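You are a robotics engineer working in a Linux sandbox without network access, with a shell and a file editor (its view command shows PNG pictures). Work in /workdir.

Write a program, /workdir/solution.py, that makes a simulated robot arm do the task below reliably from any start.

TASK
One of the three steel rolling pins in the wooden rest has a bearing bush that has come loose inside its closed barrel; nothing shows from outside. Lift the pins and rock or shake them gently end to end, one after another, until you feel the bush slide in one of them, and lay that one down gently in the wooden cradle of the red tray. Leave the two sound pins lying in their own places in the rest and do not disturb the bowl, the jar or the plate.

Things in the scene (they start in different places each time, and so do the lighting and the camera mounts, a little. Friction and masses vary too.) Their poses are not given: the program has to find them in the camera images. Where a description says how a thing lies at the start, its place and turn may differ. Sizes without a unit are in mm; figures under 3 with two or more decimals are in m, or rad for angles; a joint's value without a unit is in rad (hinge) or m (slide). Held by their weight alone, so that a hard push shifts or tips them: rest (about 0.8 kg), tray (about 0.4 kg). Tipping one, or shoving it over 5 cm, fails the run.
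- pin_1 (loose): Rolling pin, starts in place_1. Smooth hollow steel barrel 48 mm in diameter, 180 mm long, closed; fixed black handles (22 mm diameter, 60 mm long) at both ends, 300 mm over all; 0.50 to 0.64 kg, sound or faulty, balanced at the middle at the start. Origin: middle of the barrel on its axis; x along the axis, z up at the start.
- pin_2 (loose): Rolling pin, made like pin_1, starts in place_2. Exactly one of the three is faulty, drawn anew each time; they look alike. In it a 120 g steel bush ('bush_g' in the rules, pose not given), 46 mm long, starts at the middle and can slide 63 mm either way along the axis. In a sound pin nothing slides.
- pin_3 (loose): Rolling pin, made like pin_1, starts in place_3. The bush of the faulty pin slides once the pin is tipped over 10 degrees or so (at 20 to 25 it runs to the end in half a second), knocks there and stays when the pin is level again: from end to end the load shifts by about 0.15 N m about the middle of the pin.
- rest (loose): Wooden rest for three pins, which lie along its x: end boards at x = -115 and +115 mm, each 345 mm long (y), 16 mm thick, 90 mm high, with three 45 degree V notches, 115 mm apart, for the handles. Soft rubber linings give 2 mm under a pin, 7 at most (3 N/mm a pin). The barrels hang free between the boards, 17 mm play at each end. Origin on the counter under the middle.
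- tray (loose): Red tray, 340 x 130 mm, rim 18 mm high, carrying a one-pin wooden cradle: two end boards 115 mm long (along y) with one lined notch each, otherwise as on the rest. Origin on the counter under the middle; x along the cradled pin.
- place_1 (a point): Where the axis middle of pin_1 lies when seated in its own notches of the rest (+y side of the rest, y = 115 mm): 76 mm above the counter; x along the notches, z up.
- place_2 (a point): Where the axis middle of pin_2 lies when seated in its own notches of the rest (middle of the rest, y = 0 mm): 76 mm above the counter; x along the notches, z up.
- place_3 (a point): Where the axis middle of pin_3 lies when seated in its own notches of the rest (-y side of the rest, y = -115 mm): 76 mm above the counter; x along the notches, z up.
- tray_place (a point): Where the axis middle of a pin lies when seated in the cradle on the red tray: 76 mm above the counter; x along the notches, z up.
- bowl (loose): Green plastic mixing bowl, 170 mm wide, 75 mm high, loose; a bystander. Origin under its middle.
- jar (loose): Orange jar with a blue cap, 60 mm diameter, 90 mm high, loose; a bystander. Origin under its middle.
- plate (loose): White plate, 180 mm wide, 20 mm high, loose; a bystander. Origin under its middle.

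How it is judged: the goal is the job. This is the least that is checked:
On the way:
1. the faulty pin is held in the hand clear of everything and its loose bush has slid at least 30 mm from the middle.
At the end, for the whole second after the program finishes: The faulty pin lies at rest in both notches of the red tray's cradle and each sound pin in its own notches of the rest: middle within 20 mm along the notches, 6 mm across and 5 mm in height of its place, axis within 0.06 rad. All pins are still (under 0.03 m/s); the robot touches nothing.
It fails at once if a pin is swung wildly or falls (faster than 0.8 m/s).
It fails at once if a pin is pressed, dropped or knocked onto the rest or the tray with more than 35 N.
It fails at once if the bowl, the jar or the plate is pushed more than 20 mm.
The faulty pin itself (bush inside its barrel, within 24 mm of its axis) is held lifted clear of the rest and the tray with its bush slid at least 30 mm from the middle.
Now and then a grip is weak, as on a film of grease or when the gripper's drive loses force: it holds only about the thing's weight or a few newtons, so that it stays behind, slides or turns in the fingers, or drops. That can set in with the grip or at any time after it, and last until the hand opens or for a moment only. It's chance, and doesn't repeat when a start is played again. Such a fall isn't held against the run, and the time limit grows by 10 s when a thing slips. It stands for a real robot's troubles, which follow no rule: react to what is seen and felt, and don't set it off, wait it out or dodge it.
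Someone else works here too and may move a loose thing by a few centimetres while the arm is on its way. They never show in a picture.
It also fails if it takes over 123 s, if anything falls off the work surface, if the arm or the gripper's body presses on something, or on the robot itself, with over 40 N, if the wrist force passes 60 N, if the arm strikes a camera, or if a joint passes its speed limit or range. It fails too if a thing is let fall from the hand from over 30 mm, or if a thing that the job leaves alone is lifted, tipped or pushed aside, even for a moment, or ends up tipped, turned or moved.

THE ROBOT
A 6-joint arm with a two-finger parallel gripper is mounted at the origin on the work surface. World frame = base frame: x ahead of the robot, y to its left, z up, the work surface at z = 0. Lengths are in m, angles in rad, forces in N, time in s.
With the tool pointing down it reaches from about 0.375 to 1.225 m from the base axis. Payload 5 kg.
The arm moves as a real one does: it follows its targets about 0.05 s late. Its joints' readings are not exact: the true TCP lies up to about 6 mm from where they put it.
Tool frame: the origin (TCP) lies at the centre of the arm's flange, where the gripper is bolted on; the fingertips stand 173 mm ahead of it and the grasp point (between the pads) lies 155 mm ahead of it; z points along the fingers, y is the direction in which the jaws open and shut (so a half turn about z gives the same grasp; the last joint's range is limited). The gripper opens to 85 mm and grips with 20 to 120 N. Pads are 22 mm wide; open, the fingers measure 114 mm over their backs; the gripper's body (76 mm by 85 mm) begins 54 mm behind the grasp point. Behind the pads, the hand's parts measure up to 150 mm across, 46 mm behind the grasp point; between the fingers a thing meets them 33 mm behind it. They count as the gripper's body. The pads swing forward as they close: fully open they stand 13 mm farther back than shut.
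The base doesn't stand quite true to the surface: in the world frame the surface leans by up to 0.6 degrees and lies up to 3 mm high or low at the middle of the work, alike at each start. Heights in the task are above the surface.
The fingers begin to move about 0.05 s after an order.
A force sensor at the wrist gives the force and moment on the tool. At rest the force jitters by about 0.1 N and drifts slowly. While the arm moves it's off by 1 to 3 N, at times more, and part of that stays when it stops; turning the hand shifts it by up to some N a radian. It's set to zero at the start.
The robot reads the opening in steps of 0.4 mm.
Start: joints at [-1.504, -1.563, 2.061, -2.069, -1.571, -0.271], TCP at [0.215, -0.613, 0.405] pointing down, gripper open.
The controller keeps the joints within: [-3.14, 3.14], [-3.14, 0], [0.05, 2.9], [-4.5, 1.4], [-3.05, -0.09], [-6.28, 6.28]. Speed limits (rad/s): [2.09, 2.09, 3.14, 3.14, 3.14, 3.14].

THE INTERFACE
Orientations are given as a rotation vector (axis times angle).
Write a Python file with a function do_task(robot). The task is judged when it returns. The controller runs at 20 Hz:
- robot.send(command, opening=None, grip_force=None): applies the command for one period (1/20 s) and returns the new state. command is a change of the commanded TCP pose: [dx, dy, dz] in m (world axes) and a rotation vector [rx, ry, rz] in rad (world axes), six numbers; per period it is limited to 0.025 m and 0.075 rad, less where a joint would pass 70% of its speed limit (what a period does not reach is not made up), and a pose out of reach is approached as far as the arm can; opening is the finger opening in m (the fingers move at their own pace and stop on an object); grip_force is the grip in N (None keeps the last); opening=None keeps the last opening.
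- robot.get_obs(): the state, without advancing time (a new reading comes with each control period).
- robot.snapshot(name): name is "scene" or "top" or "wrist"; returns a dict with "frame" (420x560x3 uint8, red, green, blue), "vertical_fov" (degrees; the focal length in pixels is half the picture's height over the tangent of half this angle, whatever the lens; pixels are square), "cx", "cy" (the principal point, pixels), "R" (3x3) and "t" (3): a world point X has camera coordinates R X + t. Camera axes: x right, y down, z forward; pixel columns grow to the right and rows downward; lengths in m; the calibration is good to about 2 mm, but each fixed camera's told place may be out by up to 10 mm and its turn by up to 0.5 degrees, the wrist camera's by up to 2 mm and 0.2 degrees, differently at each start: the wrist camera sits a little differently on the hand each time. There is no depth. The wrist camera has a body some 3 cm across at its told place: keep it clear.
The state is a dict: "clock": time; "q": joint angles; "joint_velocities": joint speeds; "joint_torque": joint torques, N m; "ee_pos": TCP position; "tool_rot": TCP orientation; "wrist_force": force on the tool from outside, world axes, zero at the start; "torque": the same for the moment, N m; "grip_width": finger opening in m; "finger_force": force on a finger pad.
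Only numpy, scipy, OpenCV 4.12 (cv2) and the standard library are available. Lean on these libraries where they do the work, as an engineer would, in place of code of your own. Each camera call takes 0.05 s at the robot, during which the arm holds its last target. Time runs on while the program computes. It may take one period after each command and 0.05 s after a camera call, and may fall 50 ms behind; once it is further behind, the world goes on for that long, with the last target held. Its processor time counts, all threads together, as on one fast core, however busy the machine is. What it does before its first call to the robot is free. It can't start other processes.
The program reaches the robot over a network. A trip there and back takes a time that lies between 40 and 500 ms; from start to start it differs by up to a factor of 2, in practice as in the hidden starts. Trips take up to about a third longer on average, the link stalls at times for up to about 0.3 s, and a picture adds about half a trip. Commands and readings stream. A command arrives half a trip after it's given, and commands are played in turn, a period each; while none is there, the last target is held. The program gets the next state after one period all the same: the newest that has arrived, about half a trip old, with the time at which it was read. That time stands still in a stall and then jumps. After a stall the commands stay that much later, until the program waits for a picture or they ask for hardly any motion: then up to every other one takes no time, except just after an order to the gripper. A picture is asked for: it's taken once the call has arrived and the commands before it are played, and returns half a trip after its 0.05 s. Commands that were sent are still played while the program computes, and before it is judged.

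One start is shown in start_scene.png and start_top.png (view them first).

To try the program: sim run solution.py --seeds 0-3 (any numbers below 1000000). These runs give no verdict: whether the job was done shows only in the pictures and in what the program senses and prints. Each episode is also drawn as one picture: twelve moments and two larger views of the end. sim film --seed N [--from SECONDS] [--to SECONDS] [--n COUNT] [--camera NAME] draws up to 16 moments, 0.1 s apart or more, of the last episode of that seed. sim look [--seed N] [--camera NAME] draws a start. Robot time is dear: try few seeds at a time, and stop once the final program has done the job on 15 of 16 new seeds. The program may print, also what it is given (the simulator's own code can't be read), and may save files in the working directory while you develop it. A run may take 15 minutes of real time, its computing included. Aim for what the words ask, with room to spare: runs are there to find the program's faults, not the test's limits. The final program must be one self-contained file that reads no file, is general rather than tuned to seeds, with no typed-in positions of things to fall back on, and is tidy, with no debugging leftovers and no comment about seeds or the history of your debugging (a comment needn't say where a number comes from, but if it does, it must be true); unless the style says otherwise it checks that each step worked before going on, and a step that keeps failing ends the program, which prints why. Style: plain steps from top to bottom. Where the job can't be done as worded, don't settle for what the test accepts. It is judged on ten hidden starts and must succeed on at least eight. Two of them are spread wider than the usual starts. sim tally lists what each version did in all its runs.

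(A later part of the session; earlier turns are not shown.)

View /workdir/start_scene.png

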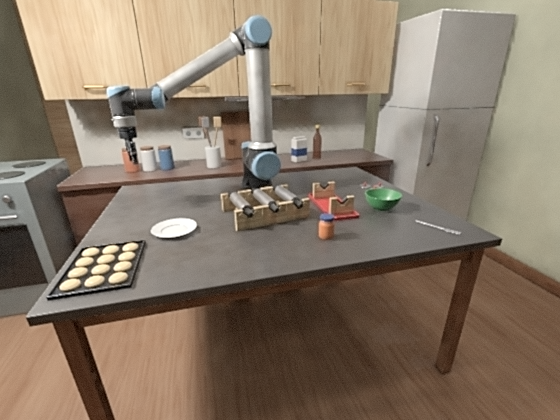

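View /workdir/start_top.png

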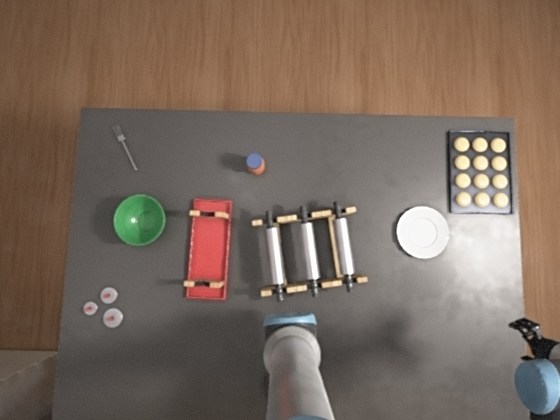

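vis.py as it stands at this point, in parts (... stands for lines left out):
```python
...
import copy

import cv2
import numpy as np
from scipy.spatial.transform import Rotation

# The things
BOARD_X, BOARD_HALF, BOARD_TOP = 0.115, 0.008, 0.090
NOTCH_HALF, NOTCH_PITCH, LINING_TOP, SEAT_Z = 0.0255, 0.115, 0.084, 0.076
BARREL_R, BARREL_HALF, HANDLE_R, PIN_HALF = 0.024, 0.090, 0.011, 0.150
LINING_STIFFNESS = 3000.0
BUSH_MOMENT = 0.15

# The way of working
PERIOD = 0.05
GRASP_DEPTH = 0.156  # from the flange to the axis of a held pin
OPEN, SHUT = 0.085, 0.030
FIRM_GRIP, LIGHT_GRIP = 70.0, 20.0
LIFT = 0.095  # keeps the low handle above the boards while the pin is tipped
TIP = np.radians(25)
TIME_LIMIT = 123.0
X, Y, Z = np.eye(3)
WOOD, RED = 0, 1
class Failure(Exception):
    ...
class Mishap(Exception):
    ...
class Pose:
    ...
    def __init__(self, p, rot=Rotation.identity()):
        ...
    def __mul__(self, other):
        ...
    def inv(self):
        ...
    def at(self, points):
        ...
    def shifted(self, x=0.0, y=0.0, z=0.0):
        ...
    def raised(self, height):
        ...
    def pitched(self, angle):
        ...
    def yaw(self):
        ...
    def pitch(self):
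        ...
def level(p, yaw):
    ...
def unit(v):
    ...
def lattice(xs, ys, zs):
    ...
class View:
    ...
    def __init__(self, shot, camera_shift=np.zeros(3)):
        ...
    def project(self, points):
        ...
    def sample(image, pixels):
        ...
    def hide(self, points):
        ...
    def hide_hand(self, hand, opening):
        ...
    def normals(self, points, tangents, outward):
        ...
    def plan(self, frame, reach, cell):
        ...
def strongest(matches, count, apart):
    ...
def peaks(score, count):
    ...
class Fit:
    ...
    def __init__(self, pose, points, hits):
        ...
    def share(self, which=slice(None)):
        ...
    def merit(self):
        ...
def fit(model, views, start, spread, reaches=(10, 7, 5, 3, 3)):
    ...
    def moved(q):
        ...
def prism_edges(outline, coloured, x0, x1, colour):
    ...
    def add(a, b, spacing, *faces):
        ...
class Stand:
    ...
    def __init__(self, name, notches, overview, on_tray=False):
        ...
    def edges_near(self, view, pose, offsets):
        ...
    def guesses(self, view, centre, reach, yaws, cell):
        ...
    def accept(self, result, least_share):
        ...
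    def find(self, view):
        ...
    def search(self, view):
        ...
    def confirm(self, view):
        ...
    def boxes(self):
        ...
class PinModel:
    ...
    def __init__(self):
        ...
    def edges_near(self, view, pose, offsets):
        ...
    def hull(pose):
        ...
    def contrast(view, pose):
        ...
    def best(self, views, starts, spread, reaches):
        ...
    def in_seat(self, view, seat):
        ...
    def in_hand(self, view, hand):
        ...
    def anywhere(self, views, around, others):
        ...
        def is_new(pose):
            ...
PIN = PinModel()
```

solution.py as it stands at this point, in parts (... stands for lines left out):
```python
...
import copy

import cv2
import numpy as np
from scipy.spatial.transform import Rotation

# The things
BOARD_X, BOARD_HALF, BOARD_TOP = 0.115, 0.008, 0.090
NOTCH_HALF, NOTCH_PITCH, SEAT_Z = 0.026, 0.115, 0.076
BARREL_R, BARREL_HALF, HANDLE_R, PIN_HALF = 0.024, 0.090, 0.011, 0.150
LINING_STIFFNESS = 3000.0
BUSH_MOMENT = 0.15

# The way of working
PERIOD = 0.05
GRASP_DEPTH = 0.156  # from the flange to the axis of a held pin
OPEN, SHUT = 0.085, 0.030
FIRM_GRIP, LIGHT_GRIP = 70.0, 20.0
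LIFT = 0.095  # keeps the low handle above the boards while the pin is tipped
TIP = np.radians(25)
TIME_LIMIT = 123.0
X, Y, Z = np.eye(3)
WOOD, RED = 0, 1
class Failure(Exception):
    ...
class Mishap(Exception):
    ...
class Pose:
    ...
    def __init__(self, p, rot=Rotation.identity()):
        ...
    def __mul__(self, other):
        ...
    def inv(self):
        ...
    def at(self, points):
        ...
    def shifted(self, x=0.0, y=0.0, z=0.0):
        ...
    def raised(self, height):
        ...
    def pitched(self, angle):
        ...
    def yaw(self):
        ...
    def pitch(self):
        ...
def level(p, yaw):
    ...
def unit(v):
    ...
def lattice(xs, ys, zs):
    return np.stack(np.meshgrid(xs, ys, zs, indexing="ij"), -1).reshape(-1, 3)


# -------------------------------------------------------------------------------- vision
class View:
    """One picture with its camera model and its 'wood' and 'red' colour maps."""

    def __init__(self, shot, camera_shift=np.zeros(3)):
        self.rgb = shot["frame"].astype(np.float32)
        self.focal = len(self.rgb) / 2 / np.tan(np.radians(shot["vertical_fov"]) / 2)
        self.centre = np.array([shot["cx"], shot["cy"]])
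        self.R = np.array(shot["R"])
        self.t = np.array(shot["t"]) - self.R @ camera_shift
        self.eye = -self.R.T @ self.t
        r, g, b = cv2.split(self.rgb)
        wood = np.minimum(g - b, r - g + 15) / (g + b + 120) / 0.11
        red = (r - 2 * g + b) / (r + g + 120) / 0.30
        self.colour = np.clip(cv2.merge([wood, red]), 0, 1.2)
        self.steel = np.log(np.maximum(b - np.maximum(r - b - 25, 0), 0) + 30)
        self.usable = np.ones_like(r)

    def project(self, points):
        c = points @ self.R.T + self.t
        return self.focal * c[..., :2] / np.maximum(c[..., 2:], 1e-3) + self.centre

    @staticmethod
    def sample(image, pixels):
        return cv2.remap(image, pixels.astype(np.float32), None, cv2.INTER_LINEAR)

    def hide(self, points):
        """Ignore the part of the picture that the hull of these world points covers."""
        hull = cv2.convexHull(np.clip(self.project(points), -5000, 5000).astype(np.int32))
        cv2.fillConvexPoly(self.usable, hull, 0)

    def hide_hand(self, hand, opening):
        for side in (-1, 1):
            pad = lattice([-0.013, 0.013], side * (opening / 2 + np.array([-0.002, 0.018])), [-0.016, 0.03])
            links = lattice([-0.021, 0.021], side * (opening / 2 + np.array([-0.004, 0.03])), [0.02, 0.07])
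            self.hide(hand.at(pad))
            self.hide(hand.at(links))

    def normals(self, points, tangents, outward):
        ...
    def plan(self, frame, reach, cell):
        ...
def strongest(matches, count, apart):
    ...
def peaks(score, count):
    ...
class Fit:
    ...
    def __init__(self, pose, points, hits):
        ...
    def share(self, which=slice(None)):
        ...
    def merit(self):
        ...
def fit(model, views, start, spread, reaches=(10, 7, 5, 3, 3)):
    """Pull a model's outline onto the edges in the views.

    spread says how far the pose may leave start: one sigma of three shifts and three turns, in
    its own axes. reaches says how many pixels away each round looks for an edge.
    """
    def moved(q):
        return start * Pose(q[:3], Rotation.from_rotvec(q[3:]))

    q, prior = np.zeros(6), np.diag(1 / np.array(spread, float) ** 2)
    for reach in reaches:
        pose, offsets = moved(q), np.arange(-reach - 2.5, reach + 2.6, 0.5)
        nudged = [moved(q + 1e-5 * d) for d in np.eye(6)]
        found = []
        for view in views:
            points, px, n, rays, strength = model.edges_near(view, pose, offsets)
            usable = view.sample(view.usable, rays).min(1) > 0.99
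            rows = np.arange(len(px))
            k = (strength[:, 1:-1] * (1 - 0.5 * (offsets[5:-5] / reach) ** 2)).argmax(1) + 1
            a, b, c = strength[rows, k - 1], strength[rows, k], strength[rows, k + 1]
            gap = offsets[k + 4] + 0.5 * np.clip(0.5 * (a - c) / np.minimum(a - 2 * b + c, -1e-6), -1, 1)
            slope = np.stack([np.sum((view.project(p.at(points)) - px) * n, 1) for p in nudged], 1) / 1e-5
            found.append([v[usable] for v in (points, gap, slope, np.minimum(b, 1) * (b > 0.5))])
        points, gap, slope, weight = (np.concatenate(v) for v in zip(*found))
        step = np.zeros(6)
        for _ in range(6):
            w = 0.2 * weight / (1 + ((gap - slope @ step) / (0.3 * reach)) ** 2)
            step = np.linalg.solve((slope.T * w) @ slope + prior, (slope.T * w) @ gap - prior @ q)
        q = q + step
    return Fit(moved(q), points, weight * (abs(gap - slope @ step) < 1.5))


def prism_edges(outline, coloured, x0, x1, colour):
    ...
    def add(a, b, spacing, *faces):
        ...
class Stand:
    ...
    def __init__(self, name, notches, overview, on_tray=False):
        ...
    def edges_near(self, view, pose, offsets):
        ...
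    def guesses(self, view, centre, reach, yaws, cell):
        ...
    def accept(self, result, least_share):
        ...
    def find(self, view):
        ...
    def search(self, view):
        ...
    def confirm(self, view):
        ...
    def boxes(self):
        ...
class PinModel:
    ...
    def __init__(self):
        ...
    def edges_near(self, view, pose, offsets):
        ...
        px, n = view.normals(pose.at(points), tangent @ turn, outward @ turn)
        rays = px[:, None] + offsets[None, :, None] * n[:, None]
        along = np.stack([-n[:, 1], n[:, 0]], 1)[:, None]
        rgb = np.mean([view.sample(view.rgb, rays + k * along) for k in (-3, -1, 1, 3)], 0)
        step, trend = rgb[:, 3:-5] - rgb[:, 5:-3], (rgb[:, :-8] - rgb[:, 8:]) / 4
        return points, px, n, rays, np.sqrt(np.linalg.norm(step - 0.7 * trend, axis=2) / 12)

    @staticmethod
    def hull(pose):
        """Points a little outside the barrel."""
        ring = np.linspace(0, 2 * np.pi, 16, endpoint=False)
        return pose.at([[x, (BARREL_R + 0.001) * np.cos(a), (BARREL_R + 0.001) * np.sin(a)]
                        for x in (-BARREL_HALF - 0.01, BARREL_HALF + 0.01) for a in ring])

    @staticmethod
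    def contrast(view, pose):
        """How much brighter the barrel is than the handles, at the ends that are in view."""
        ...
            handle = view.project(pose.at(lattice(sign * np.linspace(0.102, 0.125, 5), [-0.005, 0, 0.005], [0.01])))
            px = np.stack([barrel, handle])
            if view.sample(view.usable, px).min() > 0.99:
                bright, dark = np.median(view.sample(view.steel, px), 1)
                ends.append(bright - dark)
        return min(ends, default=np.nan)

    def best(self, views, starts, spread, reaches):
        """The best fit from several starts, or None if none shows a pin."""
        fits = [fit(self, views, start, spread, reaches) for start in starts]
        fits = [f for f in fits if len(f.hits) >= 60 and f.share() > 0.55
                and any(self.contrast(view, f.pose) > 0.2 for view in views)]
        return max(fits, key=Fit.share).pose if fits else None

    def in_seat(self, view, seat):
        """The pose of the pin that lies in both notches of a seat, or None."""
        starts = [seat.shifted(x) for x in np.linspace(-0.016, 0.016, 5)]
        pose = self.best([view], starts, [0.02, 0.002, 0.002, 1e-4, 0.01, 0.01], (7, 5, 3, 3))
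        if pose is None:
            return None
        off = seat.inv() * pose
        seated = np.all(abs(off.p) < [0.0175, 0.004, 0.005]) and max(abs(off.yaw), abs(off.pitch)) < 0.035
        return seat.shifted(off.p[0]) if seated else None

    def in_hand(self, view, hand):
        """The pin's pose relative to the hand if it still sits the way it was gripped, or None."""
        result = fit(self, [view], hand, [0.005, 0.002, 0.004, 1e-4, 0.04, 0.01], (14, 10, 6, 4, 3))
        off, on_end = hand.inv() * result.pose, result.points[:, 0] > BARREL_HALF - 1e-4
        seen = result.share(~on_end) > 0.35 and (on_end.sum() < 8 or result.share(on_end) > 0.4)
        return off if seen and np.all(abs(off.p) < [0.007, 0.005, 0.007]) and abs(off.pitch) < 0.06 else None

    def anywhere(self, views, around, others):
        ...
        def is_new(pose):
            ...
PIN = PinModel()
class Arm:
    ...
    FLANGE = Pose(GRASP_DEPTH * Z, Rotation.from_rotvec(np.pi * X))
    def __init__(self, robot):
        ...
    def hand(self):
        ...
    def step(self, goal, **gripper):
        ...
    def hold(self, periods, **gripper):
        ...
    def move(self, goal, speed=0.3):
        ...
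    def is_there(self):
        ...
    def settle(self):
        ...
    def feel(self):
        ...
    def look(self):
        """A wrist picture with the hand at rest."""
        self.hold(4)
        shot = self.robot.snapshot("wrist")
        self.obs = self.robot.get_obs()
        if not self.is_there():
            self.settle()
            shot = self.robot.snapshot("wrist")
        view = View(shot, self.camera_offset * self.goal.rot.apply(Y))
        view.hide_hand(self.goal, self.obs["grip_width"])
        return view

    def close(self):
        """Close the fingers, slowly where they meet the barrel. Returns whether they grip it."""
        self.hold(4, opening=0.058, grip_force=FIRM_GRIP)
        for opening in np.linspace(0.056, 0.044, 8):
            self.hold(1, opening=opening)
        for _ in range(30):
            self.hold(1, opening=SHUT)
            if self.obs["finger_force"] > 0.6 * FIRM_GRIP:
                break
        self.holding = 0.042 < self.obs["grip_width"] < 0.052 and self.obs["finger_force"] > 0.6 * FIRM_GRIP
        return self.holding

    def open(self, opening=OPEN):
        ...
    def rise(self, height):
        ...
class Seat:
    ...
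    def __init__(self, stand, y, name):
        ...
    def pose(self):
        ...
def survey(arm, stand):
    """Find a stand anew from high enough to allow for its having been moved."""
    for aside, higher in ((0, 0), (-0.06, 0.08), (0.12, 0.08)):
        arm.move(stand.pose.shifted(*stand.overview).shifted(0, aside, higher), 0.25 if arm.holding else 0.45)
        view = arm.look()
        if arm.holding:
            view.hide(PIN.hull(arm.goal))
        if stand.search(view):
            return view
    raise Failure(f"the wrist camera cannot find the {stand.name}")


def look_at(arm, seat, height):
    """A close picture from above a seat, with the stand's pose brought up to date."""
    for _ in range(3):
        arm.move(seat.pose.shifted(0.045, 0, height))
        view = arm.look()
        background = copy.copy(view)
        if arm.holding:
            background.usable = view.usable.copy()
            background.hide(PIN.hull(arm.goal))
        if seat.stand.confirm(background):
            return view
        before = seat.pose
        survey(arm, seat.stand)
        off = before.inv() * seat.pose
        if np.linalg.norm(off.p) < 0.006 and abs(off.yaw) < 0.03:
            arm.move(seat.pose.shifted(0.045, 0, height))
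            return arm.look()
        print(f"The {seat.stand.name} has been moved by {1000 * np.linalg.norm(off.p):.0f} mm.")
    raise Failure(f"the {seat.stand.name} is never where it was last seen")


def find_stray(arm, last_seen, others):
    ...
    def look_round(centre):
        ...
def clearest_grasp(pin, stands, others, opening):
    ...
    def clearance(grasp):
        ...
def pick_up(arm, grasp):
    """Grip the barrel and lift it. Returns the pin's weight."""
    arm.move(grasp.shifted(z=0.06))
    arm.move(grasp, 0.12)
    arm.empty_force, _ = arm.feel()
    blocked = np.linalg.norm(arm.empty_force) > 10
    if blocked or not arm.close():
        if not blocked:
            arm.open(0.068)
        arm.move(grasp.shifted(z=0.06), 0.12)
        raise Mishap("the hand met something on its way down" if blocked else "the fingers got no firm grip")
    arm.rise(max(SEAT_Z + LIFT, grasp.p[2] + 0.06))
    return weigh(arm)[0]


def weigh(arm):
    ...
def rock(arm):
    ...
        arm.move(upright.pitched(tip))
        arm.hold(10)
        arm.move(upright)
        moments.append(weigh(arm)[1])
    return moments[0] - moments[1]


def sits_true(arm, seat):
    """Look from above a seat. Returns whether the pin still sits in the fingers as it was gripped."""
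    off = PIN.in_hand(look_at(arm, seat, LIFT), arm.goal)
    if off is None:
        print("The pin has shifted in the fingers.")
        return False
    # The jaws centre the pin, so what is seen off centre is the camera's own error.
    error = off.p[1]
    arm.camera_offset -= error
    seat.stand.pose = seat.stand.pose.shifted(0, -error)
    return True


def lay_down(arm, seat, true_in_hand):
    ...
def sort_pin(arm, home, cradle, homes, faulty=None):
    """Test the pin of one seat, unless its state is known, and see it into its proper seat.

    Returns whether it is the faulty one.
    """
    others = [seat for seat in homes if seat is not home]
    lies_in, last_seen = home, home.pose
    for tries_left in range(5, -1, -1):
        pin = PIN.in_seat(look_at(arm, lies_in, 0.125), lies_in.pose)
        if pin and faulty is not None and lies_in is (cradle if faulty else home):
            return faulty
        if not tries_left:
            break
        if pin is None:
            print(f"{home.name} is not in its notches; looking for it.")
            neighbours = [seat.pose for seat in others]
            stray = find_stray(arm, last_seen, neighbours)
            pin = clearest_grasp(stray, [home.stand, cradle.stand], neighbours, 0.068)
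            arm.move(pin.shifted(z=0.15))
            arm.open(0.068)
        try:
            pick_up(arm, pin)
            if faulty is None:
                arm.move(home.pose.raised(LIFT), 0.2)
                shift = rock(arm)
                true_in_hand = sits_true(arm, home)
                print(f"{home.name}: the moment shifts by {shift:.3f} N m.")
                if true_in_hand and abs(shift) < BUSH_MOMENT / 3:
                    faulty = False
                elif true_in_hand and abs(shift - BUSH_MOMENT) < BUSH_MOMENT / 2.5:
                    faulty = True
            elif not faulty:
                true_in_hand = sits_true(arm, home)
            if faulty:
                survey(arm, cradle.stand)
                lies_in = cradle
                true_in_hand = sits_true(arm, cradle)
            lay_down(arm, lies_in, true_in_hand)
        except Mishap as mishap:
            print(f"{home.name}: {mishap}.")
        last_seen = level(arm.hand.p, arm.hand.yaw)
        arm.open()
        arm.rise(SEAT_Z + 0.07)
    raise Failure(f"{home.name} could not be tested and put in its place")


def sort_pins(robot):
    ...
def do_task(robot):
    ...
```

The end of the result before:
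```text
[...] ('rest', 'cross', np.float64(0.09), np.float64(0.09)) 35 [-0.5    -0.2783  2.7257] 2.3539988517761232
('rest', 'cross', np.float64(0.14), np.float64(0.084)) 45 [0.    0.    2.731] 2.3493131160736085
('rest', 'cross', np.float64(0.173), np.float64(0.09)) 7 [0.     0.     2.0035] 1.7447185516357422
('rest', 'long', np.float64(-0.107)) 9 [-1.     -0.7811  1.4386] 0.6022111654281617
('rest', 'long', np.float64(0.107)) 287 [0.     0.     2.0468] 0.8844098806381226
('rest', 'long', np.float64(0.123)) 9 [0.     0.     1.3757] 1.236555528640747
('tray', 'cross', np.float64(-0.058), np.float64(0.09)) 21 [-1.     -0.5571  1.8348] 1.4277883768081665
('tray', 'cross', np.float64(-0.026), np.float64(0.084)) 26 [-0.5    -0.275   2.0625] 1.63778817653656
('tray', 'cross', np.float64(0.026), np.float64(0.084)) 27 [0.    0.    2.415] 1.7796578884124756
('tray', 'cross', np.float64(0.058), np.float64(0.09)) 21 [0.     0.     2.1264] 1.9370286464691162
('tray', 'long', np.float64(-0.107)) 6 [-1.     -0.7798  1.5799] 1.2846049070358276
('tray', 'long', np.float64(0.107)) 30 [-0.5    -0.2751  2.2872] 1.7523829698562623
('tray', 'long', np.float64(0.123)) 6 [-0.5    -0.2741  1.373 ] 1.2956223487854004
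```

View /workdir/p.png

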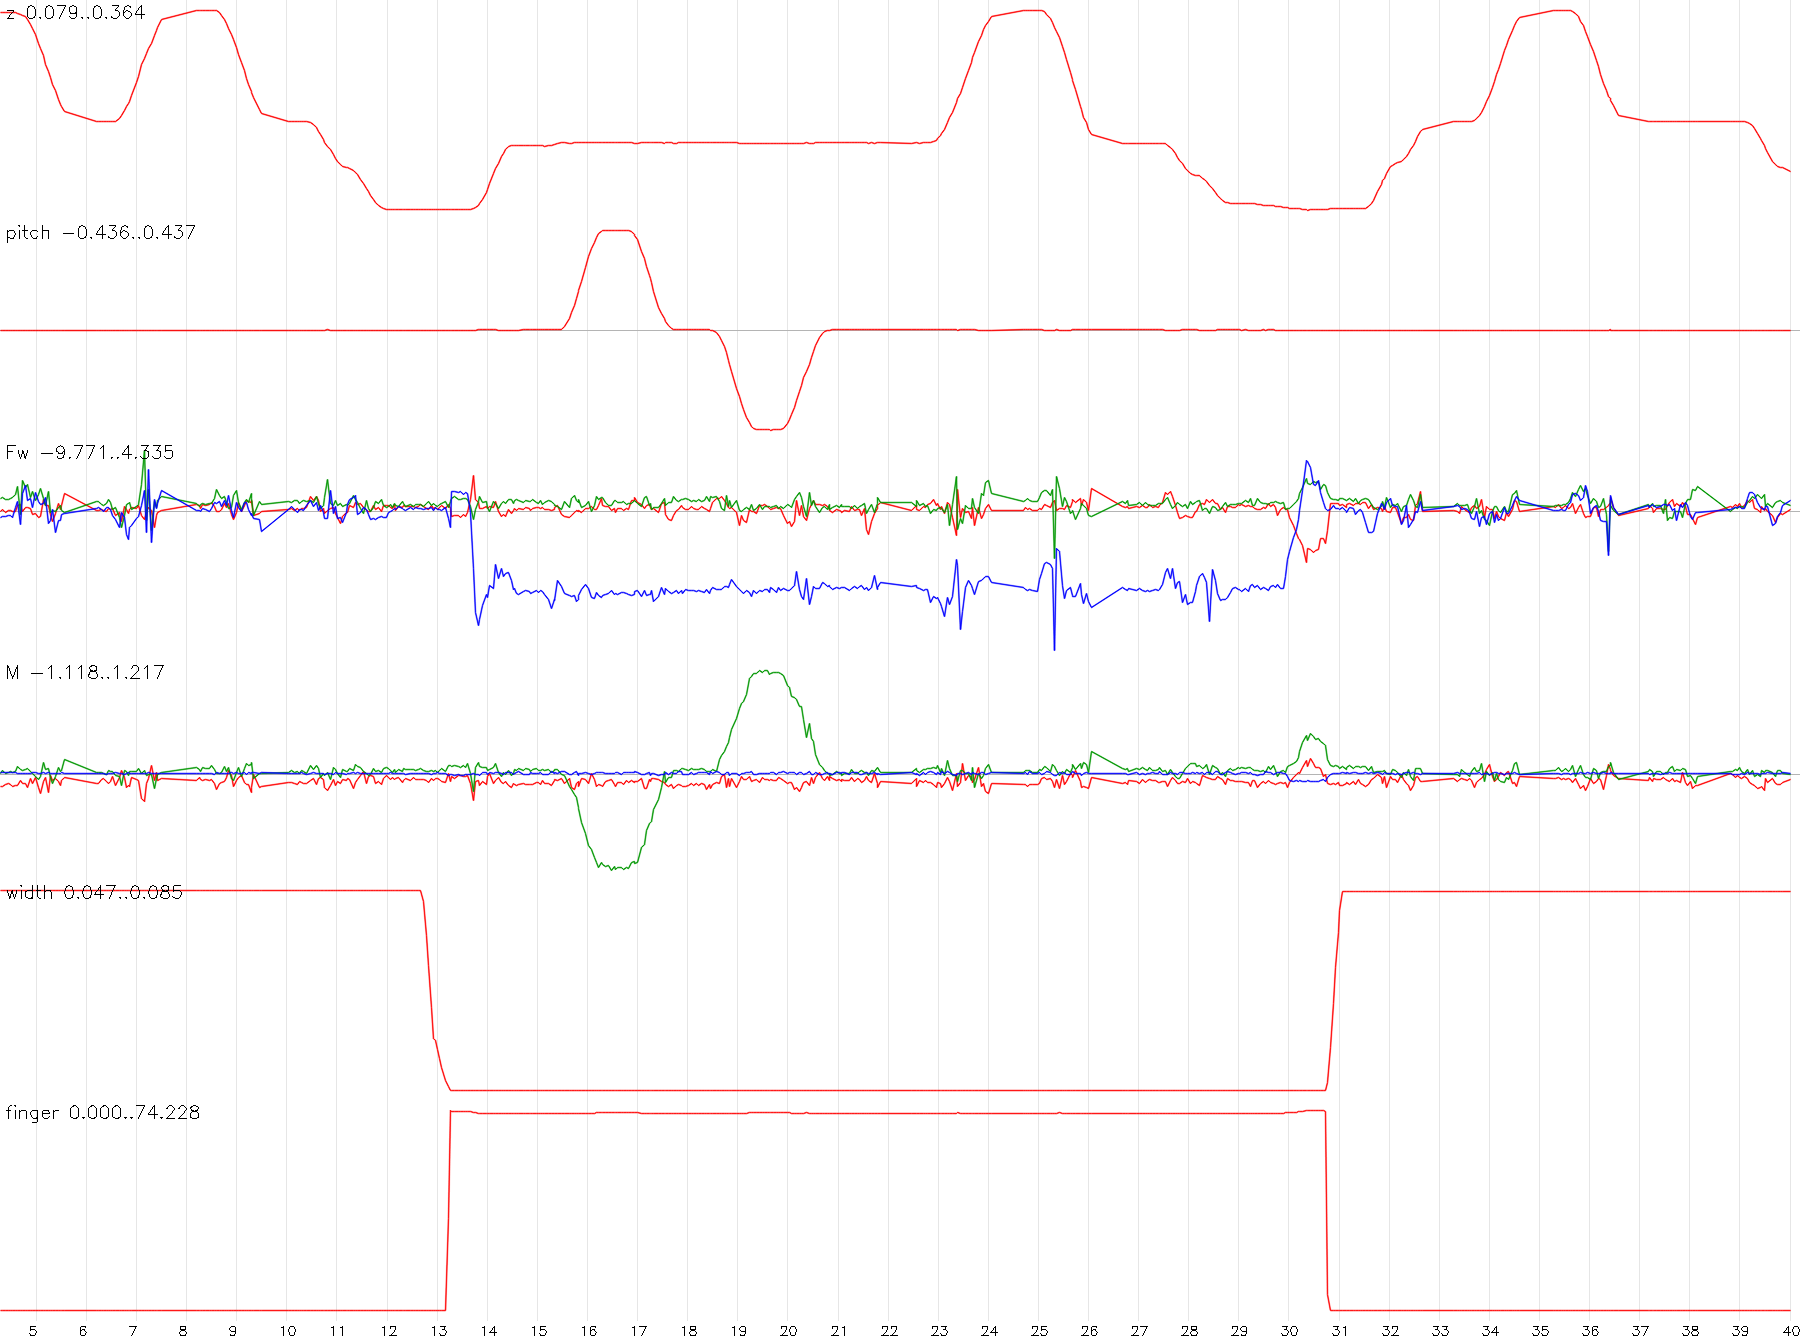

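```bash
cd /workdir; cat > ed.py <<'E'
class F:
    def __init__(s,n): s.n=n;s.s=open(n).read()
    def rep(s,a,b):
        assert s.s.count(a)==1,(s.s.count(a),a)
        s.s=s.s.replace(a,b);open(s.n,'w').write(s.s)
    def cut(s,a,b,new):
        i=s.s.index(a);j=s.s.index(b,i);s.s=s.s[:i]+new+s.s[j:];open(s.n,'w').write(s.s)
E
python3 - <<'E'
from ed import F
v=F('vis.py');a=F('act.py')
v.rep("0.0255, 0.115","0.026, 0.115")
v.rep("slope @ step) < 1.5))","slope @ step) < 2))")
v.rep('''len(f.hits) >= 60 and f.share() > 0.55
                and any''','''len(f.hits) >= 35 and f.share() > 0.55 and f.share(self.on_barrel_end(f)) > 0.5
                and any''')
v.rep('''    def best(self''','''    @staticmethod
    def on_barrel_end(result):
        return abs(abs(result.points[:, 0]) - BARREL_HALF) < 1e-4

    def best(self''')
v.rep("result.points[:, 0] > BARREL_HALF - 1e-4","self.on_barrel_end(result)")
v.rep("np.linspace(-0.016, 0.016, 5)","np.linspace(-0.02, 0.02, 11)")
v.rep('''    def hide_hand(self''','''    def without(self, points):
        view = copy.copy(self)
        view.usable = self.usable.copy()
        view.hide(points)
        return view

    def hide_hand(self''')
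v.rep('''TIP = np''','''LAST_LOOK = 0.06  # height over a seat from which it is checked just before the hand goes down
TIP = np''')
a.rep('''    def close(self):''','''    def background(self, view):
        """A wrist picture less the held pin."""
        return view.without(PIN.hull(self.goal)) if self.holding else view

    def close(self):''')
a.rep('''        if arm.holding:
            view.hide(PIN.hull(arm.goal))
        if stand.search(view):''','''        if stand.search(arm.background(view)):''')
a.cut("        background = copy.copy(view)","            return view\n        before","        if seat.stand.confirm(arm.background(view)):\n")
a.cut("def sits_true","    if off is None",'''def sits_true(arm, view, stand):
    """Whether the pin still sits in the fingers as it was gripped, in a picture taken over a stand."""
    off = PIN.in_hand(view, arm.goal)
''')
a.rep('''    error = off.p[1]
    arm.camera_offset -= error
    seat.stand.pose = seat.stand.pose.shifted(0, -error)
''','''    arm.camera_offset -= off.p[1]
    stand.pose = stand.pose.shifted(0, -off.p[1])
''')
a.rep('''                true_in_hand = sits_true(arm, home)
                print''','''                true_in_hand = sits_true(arm, look_at(arm, home, LIFT), home.stand)
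                print''')
a.rep('''                true_in_hand = sits_true(arm, home)
''','''                true_in_hand = sits_true(arm, look_at(arm, home, LIFT), home.stand)
''')
a.rep('''                survey(arm, cradle.stand)
                lies_in = cradle
                true_in_hand = sits_true(arm, cradle)
''','''                true_in_hand = sits_true(arm, survey(arm, cradle.stand), cradle.stand)
                lies_in = cradle
                look_at(arm, cradle, LAST_LOOK if true_in_hand else LIFT)
''')
a.rep("lies_in, last_seen = home, home.pose","lies_in, last_seen, height = home, home.pose, LAST_LOOK")
a.rep("look_at(arm, lies_in, 0.125)","look_at(arm, lies_in, height)")
a.rep('''            lay_down(arm, lies_in, true_in_hand)
''','''            lay_down(arm, lies_in, true_in_hand)
            height = LAST_LOOK
''')
a.rep('''{mishap}.")
''','''{mishap}.")
            height = 2 * LAST_LOOK  # the pin may lie on top of the others
''')
a.rep("arm.rise(SEAT_Z + 0.07)","arm.rise(SEAT_Z + height)")
a.rep("    arm.move(grasp.shifted(z=0.06))\n","    arm.move(grasp.shifted(z=LAST_LOOK))\n")
a.rep("arm.move(grasp.shifted(z=0.06), 0.12)","arm.move(grasp.shifted(z=LAST_LOOK), 0.12)")
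E
cat vis.py act.py > solution.py; cat solution.py rec.py > x.py; sim run x.py --seeds 3-8 > o1.txt; cat o1.txt
```

```text
seed 3: ran (68.21 s, 1.02 s of it while the program computed)
  peaks (forces smoothed over 0.04 s; joint_speed as a share of its limit): {'wrist_N': 8.46, 'joint_speed': 0.33}; upsets: ['tray was moved 25 mm at 43.9 s']
  printed:
      [0.4] rest 0.25 True hits 267 0.68 0.63 [ 0.5761 -0.1587  0.    ] 0.036
      [0.5] tray 0.25 True hits 263 0.90 0.80 [0.5353 0.2285 0.    ] -0.141
      [3.7] rest 0.5 True hits 206 0.98 0.53 [-2.   0.7  4.5] 0.029
      [5.6] rest 0.6 True hits 88 1.00 0.52 [ 0.3 -0.1 -0.1] 0.029
         seat 0.3
      [17.4] rest 0.6 True hits 43 1.00 0.43 [ 0.  -0.1 -1.1] 0.028
         inhand [-0.5 -1.  -0.2] 0.005 sides 0.98 end 0.93/15
    pin_3: the moment shifts by 0.002 N m.
      [23.0] rest 0.6 True hits 91 1.00 0.55 [-0.  -0.5  0.9] 0.029
         seat -0.1
      [24.6] rest 0.6 True hits 77 1.00 0.44 [ 0.3  0.5 -0.2] 0.027
         seat 0.4
      [36.2] rest 0.6 True hits 56 1.00 0.39 [-0.1 -0.2 -0.1] 0.028
         inhand [-0.5 -0.2 -0.7] 0.011 sides 0.80 end 1.00/15
    pin_2: the moment shifts by 0.004 N m.
      [41.8] rest 0.6 True hits 78 1.00 0.45 [0.1 0.1 0.2] 0.028
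         seat -0.5
      [43.4] rest 0.6 True hits 90 1.00 0.64 [ 0.4  0.3 -0.5] 0.029
         seat 0.1
      [55.1] rest 0.6 True hits 50 1.00 0.77 [-0.1 -0.1 -0.2] 0.03
         inhand [-0.4 -0.2 -1.6] 0.007 sides 0.90 end 1.00/15
    pin_1: the moment shifts by 0.139 N m.
      [57.0] tray 0.5 True hits 115 1.00 0.86 [-9.5 24.6  1.7] -0.139
         inhand [-0.4 -0.1 -1.5] 0.005 sides 0.96 end 1.00/15
      [58.5] tray 0.6 True hits 57 1.00 0.84 [0.1 0.  0.5] -0.14
      [64.2] tray 0.6 True hits 136 1.00 0.75 [-0.  -0.5  0.8] -0.138
         seat -0.4
      [66.7] rest 0.5 True hits 223 0.98 0.58 [-1.  -0.4  1.4] 0.029
         seat -0.1
         seat -0.1
    Done: pin_1 has the loose bush and lies in the tray.
    rec 79471412 end 66.7833
seed 4: ran (31.08 s, 0.78 s of it while the program computed)
  peaks (forces smoothed over 0.04 s; joint_speed as a share of its limit): {'wrist_N': 7.99, 'joint_speed': 0.36}
  printed:
      [0.4] rest 0.25 True hits 282 0.93 0.59 [ 0.6148 -0.1916 -0.    ] -0.174
      [0.5] tray 0.25 True hits 262 0.97 0.79 [ 0.5582  0.1735 -0.    ] -0.146
      [3.4] rest 0.5 True hits 176 0.96 0.42 [ 6.9 -7.3  2. ] -0.171
      [5.4] rest 0.6 True hits 67 0.90 0.36 [0.7 0.3 0.2] -0.174
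         seat 0.4
      [16.8] rest 0.6 True hits 33 1.00 0.29 [-0.5 -0.6 -0.8] -0.168
         inhand [-0.5 -0.9 -0. ] 0.003 sides 0.98 end 0.98/15
    pin_3: the moment shifts by 0.145 N m.
      [20.2] tray 0.5 True hits 73 1.00 0.68 [ 9.2 -3.7 -1.3] -0.132
         inhand [-0.5 -0.5 -0.3] 0.003 sides 1.00 end 1.00/15
      [21.7] tray 0.6 True hits 56 1.00 0.84 [-0.1 -0.3  1.2] -0.132
      [27.1] tray 0.6 True hits 128 0.97 0.69 [ 0.2 -0.6  0.7] -0.128
         seat -0.2
      [29.6] rest 0.5 True hits 194 0.97 0.46 [-0.1 -0.   0.9] -0.169
         seat 0.5
         seat 0.5
    Done: pin_3 has the loose bush and lies in the tray.
    rec 77641042 end 29.6917
seed 5: ran (71.68 s, 1.05 s of it while the program computed)
  peaks (forces smoothed over 0.04 s; joint_speed as a share of its limit): {'wrist_N': 10.13, 'joint_speed': 0.36}
  printed:
      [0.6] rest 0.25 True hits 306 0.96 0.66 [ 0.6171 -0.164   0.    ] -0.095
      [0.7] tray 0.25 True hits 278 0.91 0.85 [0.5262 0.1839 0.    ] -0.192
      [3.9] rest 0.5 True hits 193 0.97 0.49 [ 3.3 -7.   2.9] -0.093
      [6.0] rest 0.6 True hits 60 0.96 0.29 [ 0.7  0.3 -0.1] -0.093
         seat -0.0
      [18.1] rest 0.6 True hits 37 1.00 0.35 [-0.2 -1.1 -0.6] -0.089
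         inhand [-0.1 -1.5 -0.8] 0.007 sides 0.89 end 0.90/15
    pin_3: the moment shifts by 0.006 N m.
      [24.0] rest 0.6 True hits 60 1.00 0.27 [0.1 0.3 0.6] -0.093
         seat -0.0
      [25.6] rest 0.6 True hits 63 1.00 0.34 [-0.1  0.  -0.1] -0.091
         seat 0.2
      [37.9] rest 0.6 True hits 59 1.00 0.42 [ 0.1 -0.4 -0.3] -0.09
         inhand [-0.3 -0.3 -0.8] 0.006 sides 0.90 end 0.76/15
    pin_2: the moment shifts by -0.014 N m.
      [44.1] rest 0.6 True hits 61 0.99 0.32 [-0.1  0.3  0.3] -0.091
         seat -0.2
      [45.7] rest 0.6 True hits 71 1.00 0.47 [ 0.2  0.4 -0.1] -0.091
         seat 0.1
      [57.8] rest 0.6 True hits 46 0.79 0.73 [-0.1 -0.5 -1.1] -0.091
         inhand [-0.3 -0.1 -2. ] 0.006 sides 0.94 end 0.90/15
    pin_1: the moment shifts by 0.136 N m.
      [60.0] tray 0.5 True hits 74 1.00 0.69 [ 4.9 -2.2 -1.5] -0.189
         inhand [-0.5 -0.  -1.7] 0.008 sides 0.98 end 0.99/15
      [61.6] tray 0.6 True hits 60 1.00 0.90 [-0.  -0.2  1.8] -0.189
      [67.6] tray 0.6 True hits 126 1.00 0.67 [ 0.1 -0.7  1.1] -0.185
         seat -0.9
      [70.1] rest 0.5 True hits 203 0.98 0.50 [-0.9 -0.5  1.7] -0.093
         seat 0.4
         seat 0.7
    Done: pin_1 has the loose bush and lies in the tray.
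    rec 80858983 end 70.1833
seed 6: ran (52.93 s, 0.87 s of it while the program computed)
  peaks (forces smoothed over 0.04 s; joint_speed as a share of its limit): {'wrist_N': 8.59, 'joint_speed': 0.39}
  printed:
      [0.5] rest 0.25 True hits 303 0.97 0.64 [ 0.4213 -0.0449  0.    ] -0.044
      [0.6] tray 0.25 True hits 267 0.94 0.81 [0.4205 0.3481 0.    ] -0.064
      [3.8] rest 0.5 True hits 189 0.96 0.48 [ 3.6 -1.6  5.2] -0.053
      [5.9] rest 0.6 True hits 76 1.00 0.41 [ 0.3 -0.3 -0.8] -0.052
         seat 0.1
      [18.1] rest 0.6 True hits 48 1.00 0.39 [-0.5 -1.6  0.1] -0.051
         inhand [-0.5 -1.6 -0. ] 0.012 sides 0.98 end 1.00/15
    pin_3: the moment shifts by 0.006 N m.
      [24.2] rest 0.6 True hits 77 1.00 0.42 [ 0.2  0.2 -0.2] -0.053
         seat -0.2
      [25.8] rest 0.6 True hits 57 1.00 0.29 [0.6 0.5 0.4] -0.053
         seat 0.4
      [38.0] rest 0.6 True hits 53 1.00 0.35 [-0.1 -0.1 -0.4] -0.053
         inhand [-0.8 -0.2 -0.4] 0.009 sides 0.96 end 1.00/15
    pin_2: the moment shifts by 0.161 N m.
      [40.9] tray 0.5 True hits 77 1.00 0.70 [8.7 4.  1.5] -0.073
         inhand [-0.8 -0.3 -0.8] 0.009 sides 1.00 end 1.00/15
      [42.6] tray 0.6 True hits 61 1.00 0.93 [ 0.  -0.3  0.7] -0.071
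      [48.8] tray 0.6 True hits 128 0.86 0.72 [ 0.2 -0.5  1.2] -0.069
         seat -0.6
      [51.4] rest 0.5 True hits 222 0.96 0.58 [-0.8  0.1  1.1] -0.054
         seat 0.8
         seat -0.1
    Done: pin_2 has the loose bush and lies in the tray.
    rec 73091708 end 51.4917
seed 7: ran (66.01 s, 1.03 s of it while the program computed)
  peaks (forces smoothed over 0.04 s; joint_speed as a share of its limit): {'wrist_N': 7.44, 'joint_speed': 0.41}
  printed:
      [0.4] rest 0.25 True hits 302 0.96 0.63 [ 0.5364 -0.0149  0.    ] -0.107
      [0.5] tray 0.25 True hits 283 1.00 0.85 [0.4741 0.3612 0.    ] 0.132
      [3.6] rest 0.5 True hits 208 0.97 0.55 [ 1.  -2.3  3.6] -0.111
      [5.5] rest 0.6 True hits 89 1.00 0.53 [ 0.6  0.1 -0.2] -0.111
         seat 0.2
      [17.0] rest 0.6 True hits 49 1.00 0.52 [-0.2 -0.6 -0.4] -0.109
         inhand [-0.4 -0.6 -0.6] 0.006 sides 1.00 end 0.98/15
    pin_3: the moment shifts by -0.005 N m.
      [22.3] rest 0.6 True hits 90 1.00 0.54 [0.1 0.  0.3] -0.111
         seat -0.2
      [23.8] rest 0.6 True hits 77 1.00 0.44 [0.6 0.6 0.2] -0.113
         seat 0.4
      [35.2] rest 0.6 True hits 56 1.00 0.40 [-0.  -0.4 -0.4] -0.11
         inhand [-0.4 -0.3 -1.1] 0.007 sides 0.79 end 0.98/15
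    pin_2: the moment shifts by 0.006 N m.
      [40.6] rest 0.6 True hits 76 1.00 0.43 [0.  0.4 0.2] -0.113
         seat -0.3
      [42.0] rest 0.6 True hits 91 0.90 0.67 [0.5 0.1 1.1] -0.112
         seat 0.3
      [53.5] rest 0.6 True hits 44 1.00 0.66 [-0.2  0.2 -1.6] -0.112
         inhand [-0.6 -0.1 -3. ] 0.008 sides 0.98 end 1.00/15
    pin_1: the moment shifts by 0.149 N m.
      [55.6] tray 0.5 True hits 72 0.94 0.67 [6.  2.6 0.4] 0.127
         inhand [-0.7  0.1 -2.8] 0.013 sides 1.00 end 1.00/15
      [57.0] tray 0.6 True hits 55 1.00 0.82 [0.5 0.  0.8] 0.126
      [62.1] tray 0.6 True hits 128 0.82 0.73 [ 0.1 -0.5  1.4] 0.128
         seat -0.4
      [64.5] rest 0.5 True hits 236 0.99 0.66 [-1.4 -1.2  1. ] -0.112
         seat -0.1
         seat -0.0
    Done: pin_1 has the loose bush and lies in the tray.
    rec 78059346 end 64.6
seed 8: ran (72.18 s, 1.14 s of it while the program computed)
  peaks (forces smoothed over 0.04 s; joint_speed as a share of its limit): {'wrist_N': 9.3, 'joint_speed': 0.42}; upsets: ['tray was moved 16 mm at 58.8 s']
  printed:
      [0.4] rest 0.25 True hits 300 0.96 0.63 [0.5683 0.0215 0.    ] 0.111
      [0.6] tray 0.25 True hits 261 0.94 0.79 [0.5748 0.3608 0.    ] -0.057
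      [4.1] rest 0.5 True hits 201 0.97 0.51 [-0.8  0.4  3. ] 0.109
      [6.1] rest 0.6 True hits 81 1.00 0.46 [ 0.7  0.8 -0.1] 0.108
         seat 0.5
      [17.9] rest 0.6 True hits 37 1.00 0.34 [ 0.  -0.5 -0.3] 0.111
         inhand [-0.6 -0.3  0. ] 0.008 sides 0.98 end 0.99/15
    pin_3: the moment shifts by -0.005 N m.
      [23.6] rest 0.6 True hits 79 1.00 0.45 [0.1 0.5 0.3] 0.107
         seat 0.5
      [25.2] rest 0.6 True hits 65 1.00 0.35 [-0.1  0.1  0.6] 0.108
         seat 0.3
      [37.1] rest 0.6 True hits 46 1.00 0.28 [ 0.3 -0.7 -0.4] 0.113
         inhand [-0.7 -0.2 -1. ] 0.011 sides 0.87 end 0.99/15
    pin_2: the moment shifts by -0.002 N m.
      [43.1] rest 0.6 True hits 58 1.00 0.29 [-0.1  0.3  0.4] 0.111
         seat -0.2
      [44.6] rest 0.6 True hits 69 1.00 0.45 [0.  0.5 0.5] 0.111
         seat 0.2
      [56.4] rest 0.6 True hits 42 1.00 0.59 [-0.2 -0.1 -1. ] 0.111
         inhand [-0.5 -0.2 -2.2] 0.010 sides 0.79 end 0.99/15
    pin_1: the moment shifts by 0.140 N m.
      [58.1] tray 0.5 True hits 81 1.00 0.76 [ 1.4  2.8 -0.2] -0.057
         inhand [-0.5 -0.2 -2.5] 0.009 sides 1.00 end 1.00/15
      [59.6] tray 0.6 False hits 1 0.07 0.00 [ 0.5762  0.3638 -0.0002] -0.057
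      [61.3] tray 0.5 True hits 81 1.00 0.71 [ 9.5 12.9  0.1] -0.056
    The tray has been moved by 16 mm.
      [62.8] tray 0.6 True hits 51 1.00 0.75 [-0.3  0.1  0.9] -0.056
      [68.2] tray 0.6 True hits 115 0.75 0.65 [ 0.3 -0.6  1.5] -0.055
         seat -0.3
      [70.7] rest 0.5 True hits 207 0.98 0.54 [-0.7 -1.2  0.6] 0.109
         seat 0.3
         seat 0.4
    Done: pin_1 has the loose bush and lies in the tray.
    rec 72774324 end 70.725
seed 3 drawn, picture: /workdir/pics/film_16_3.png
seed 4 drawn, picture: /workdir/pics/film_16_4.png
seed 5 drawn, picture: /workdir/pics/film_16_5.png
seed 6 drawn, picture: /workdir/pics/film_16_6.png
seed 7 drawn, picture: /workdir/pics/film_16_7.png
seed 8 drawn, picture: /workdir/pics/film_16_8.png
6 run
```

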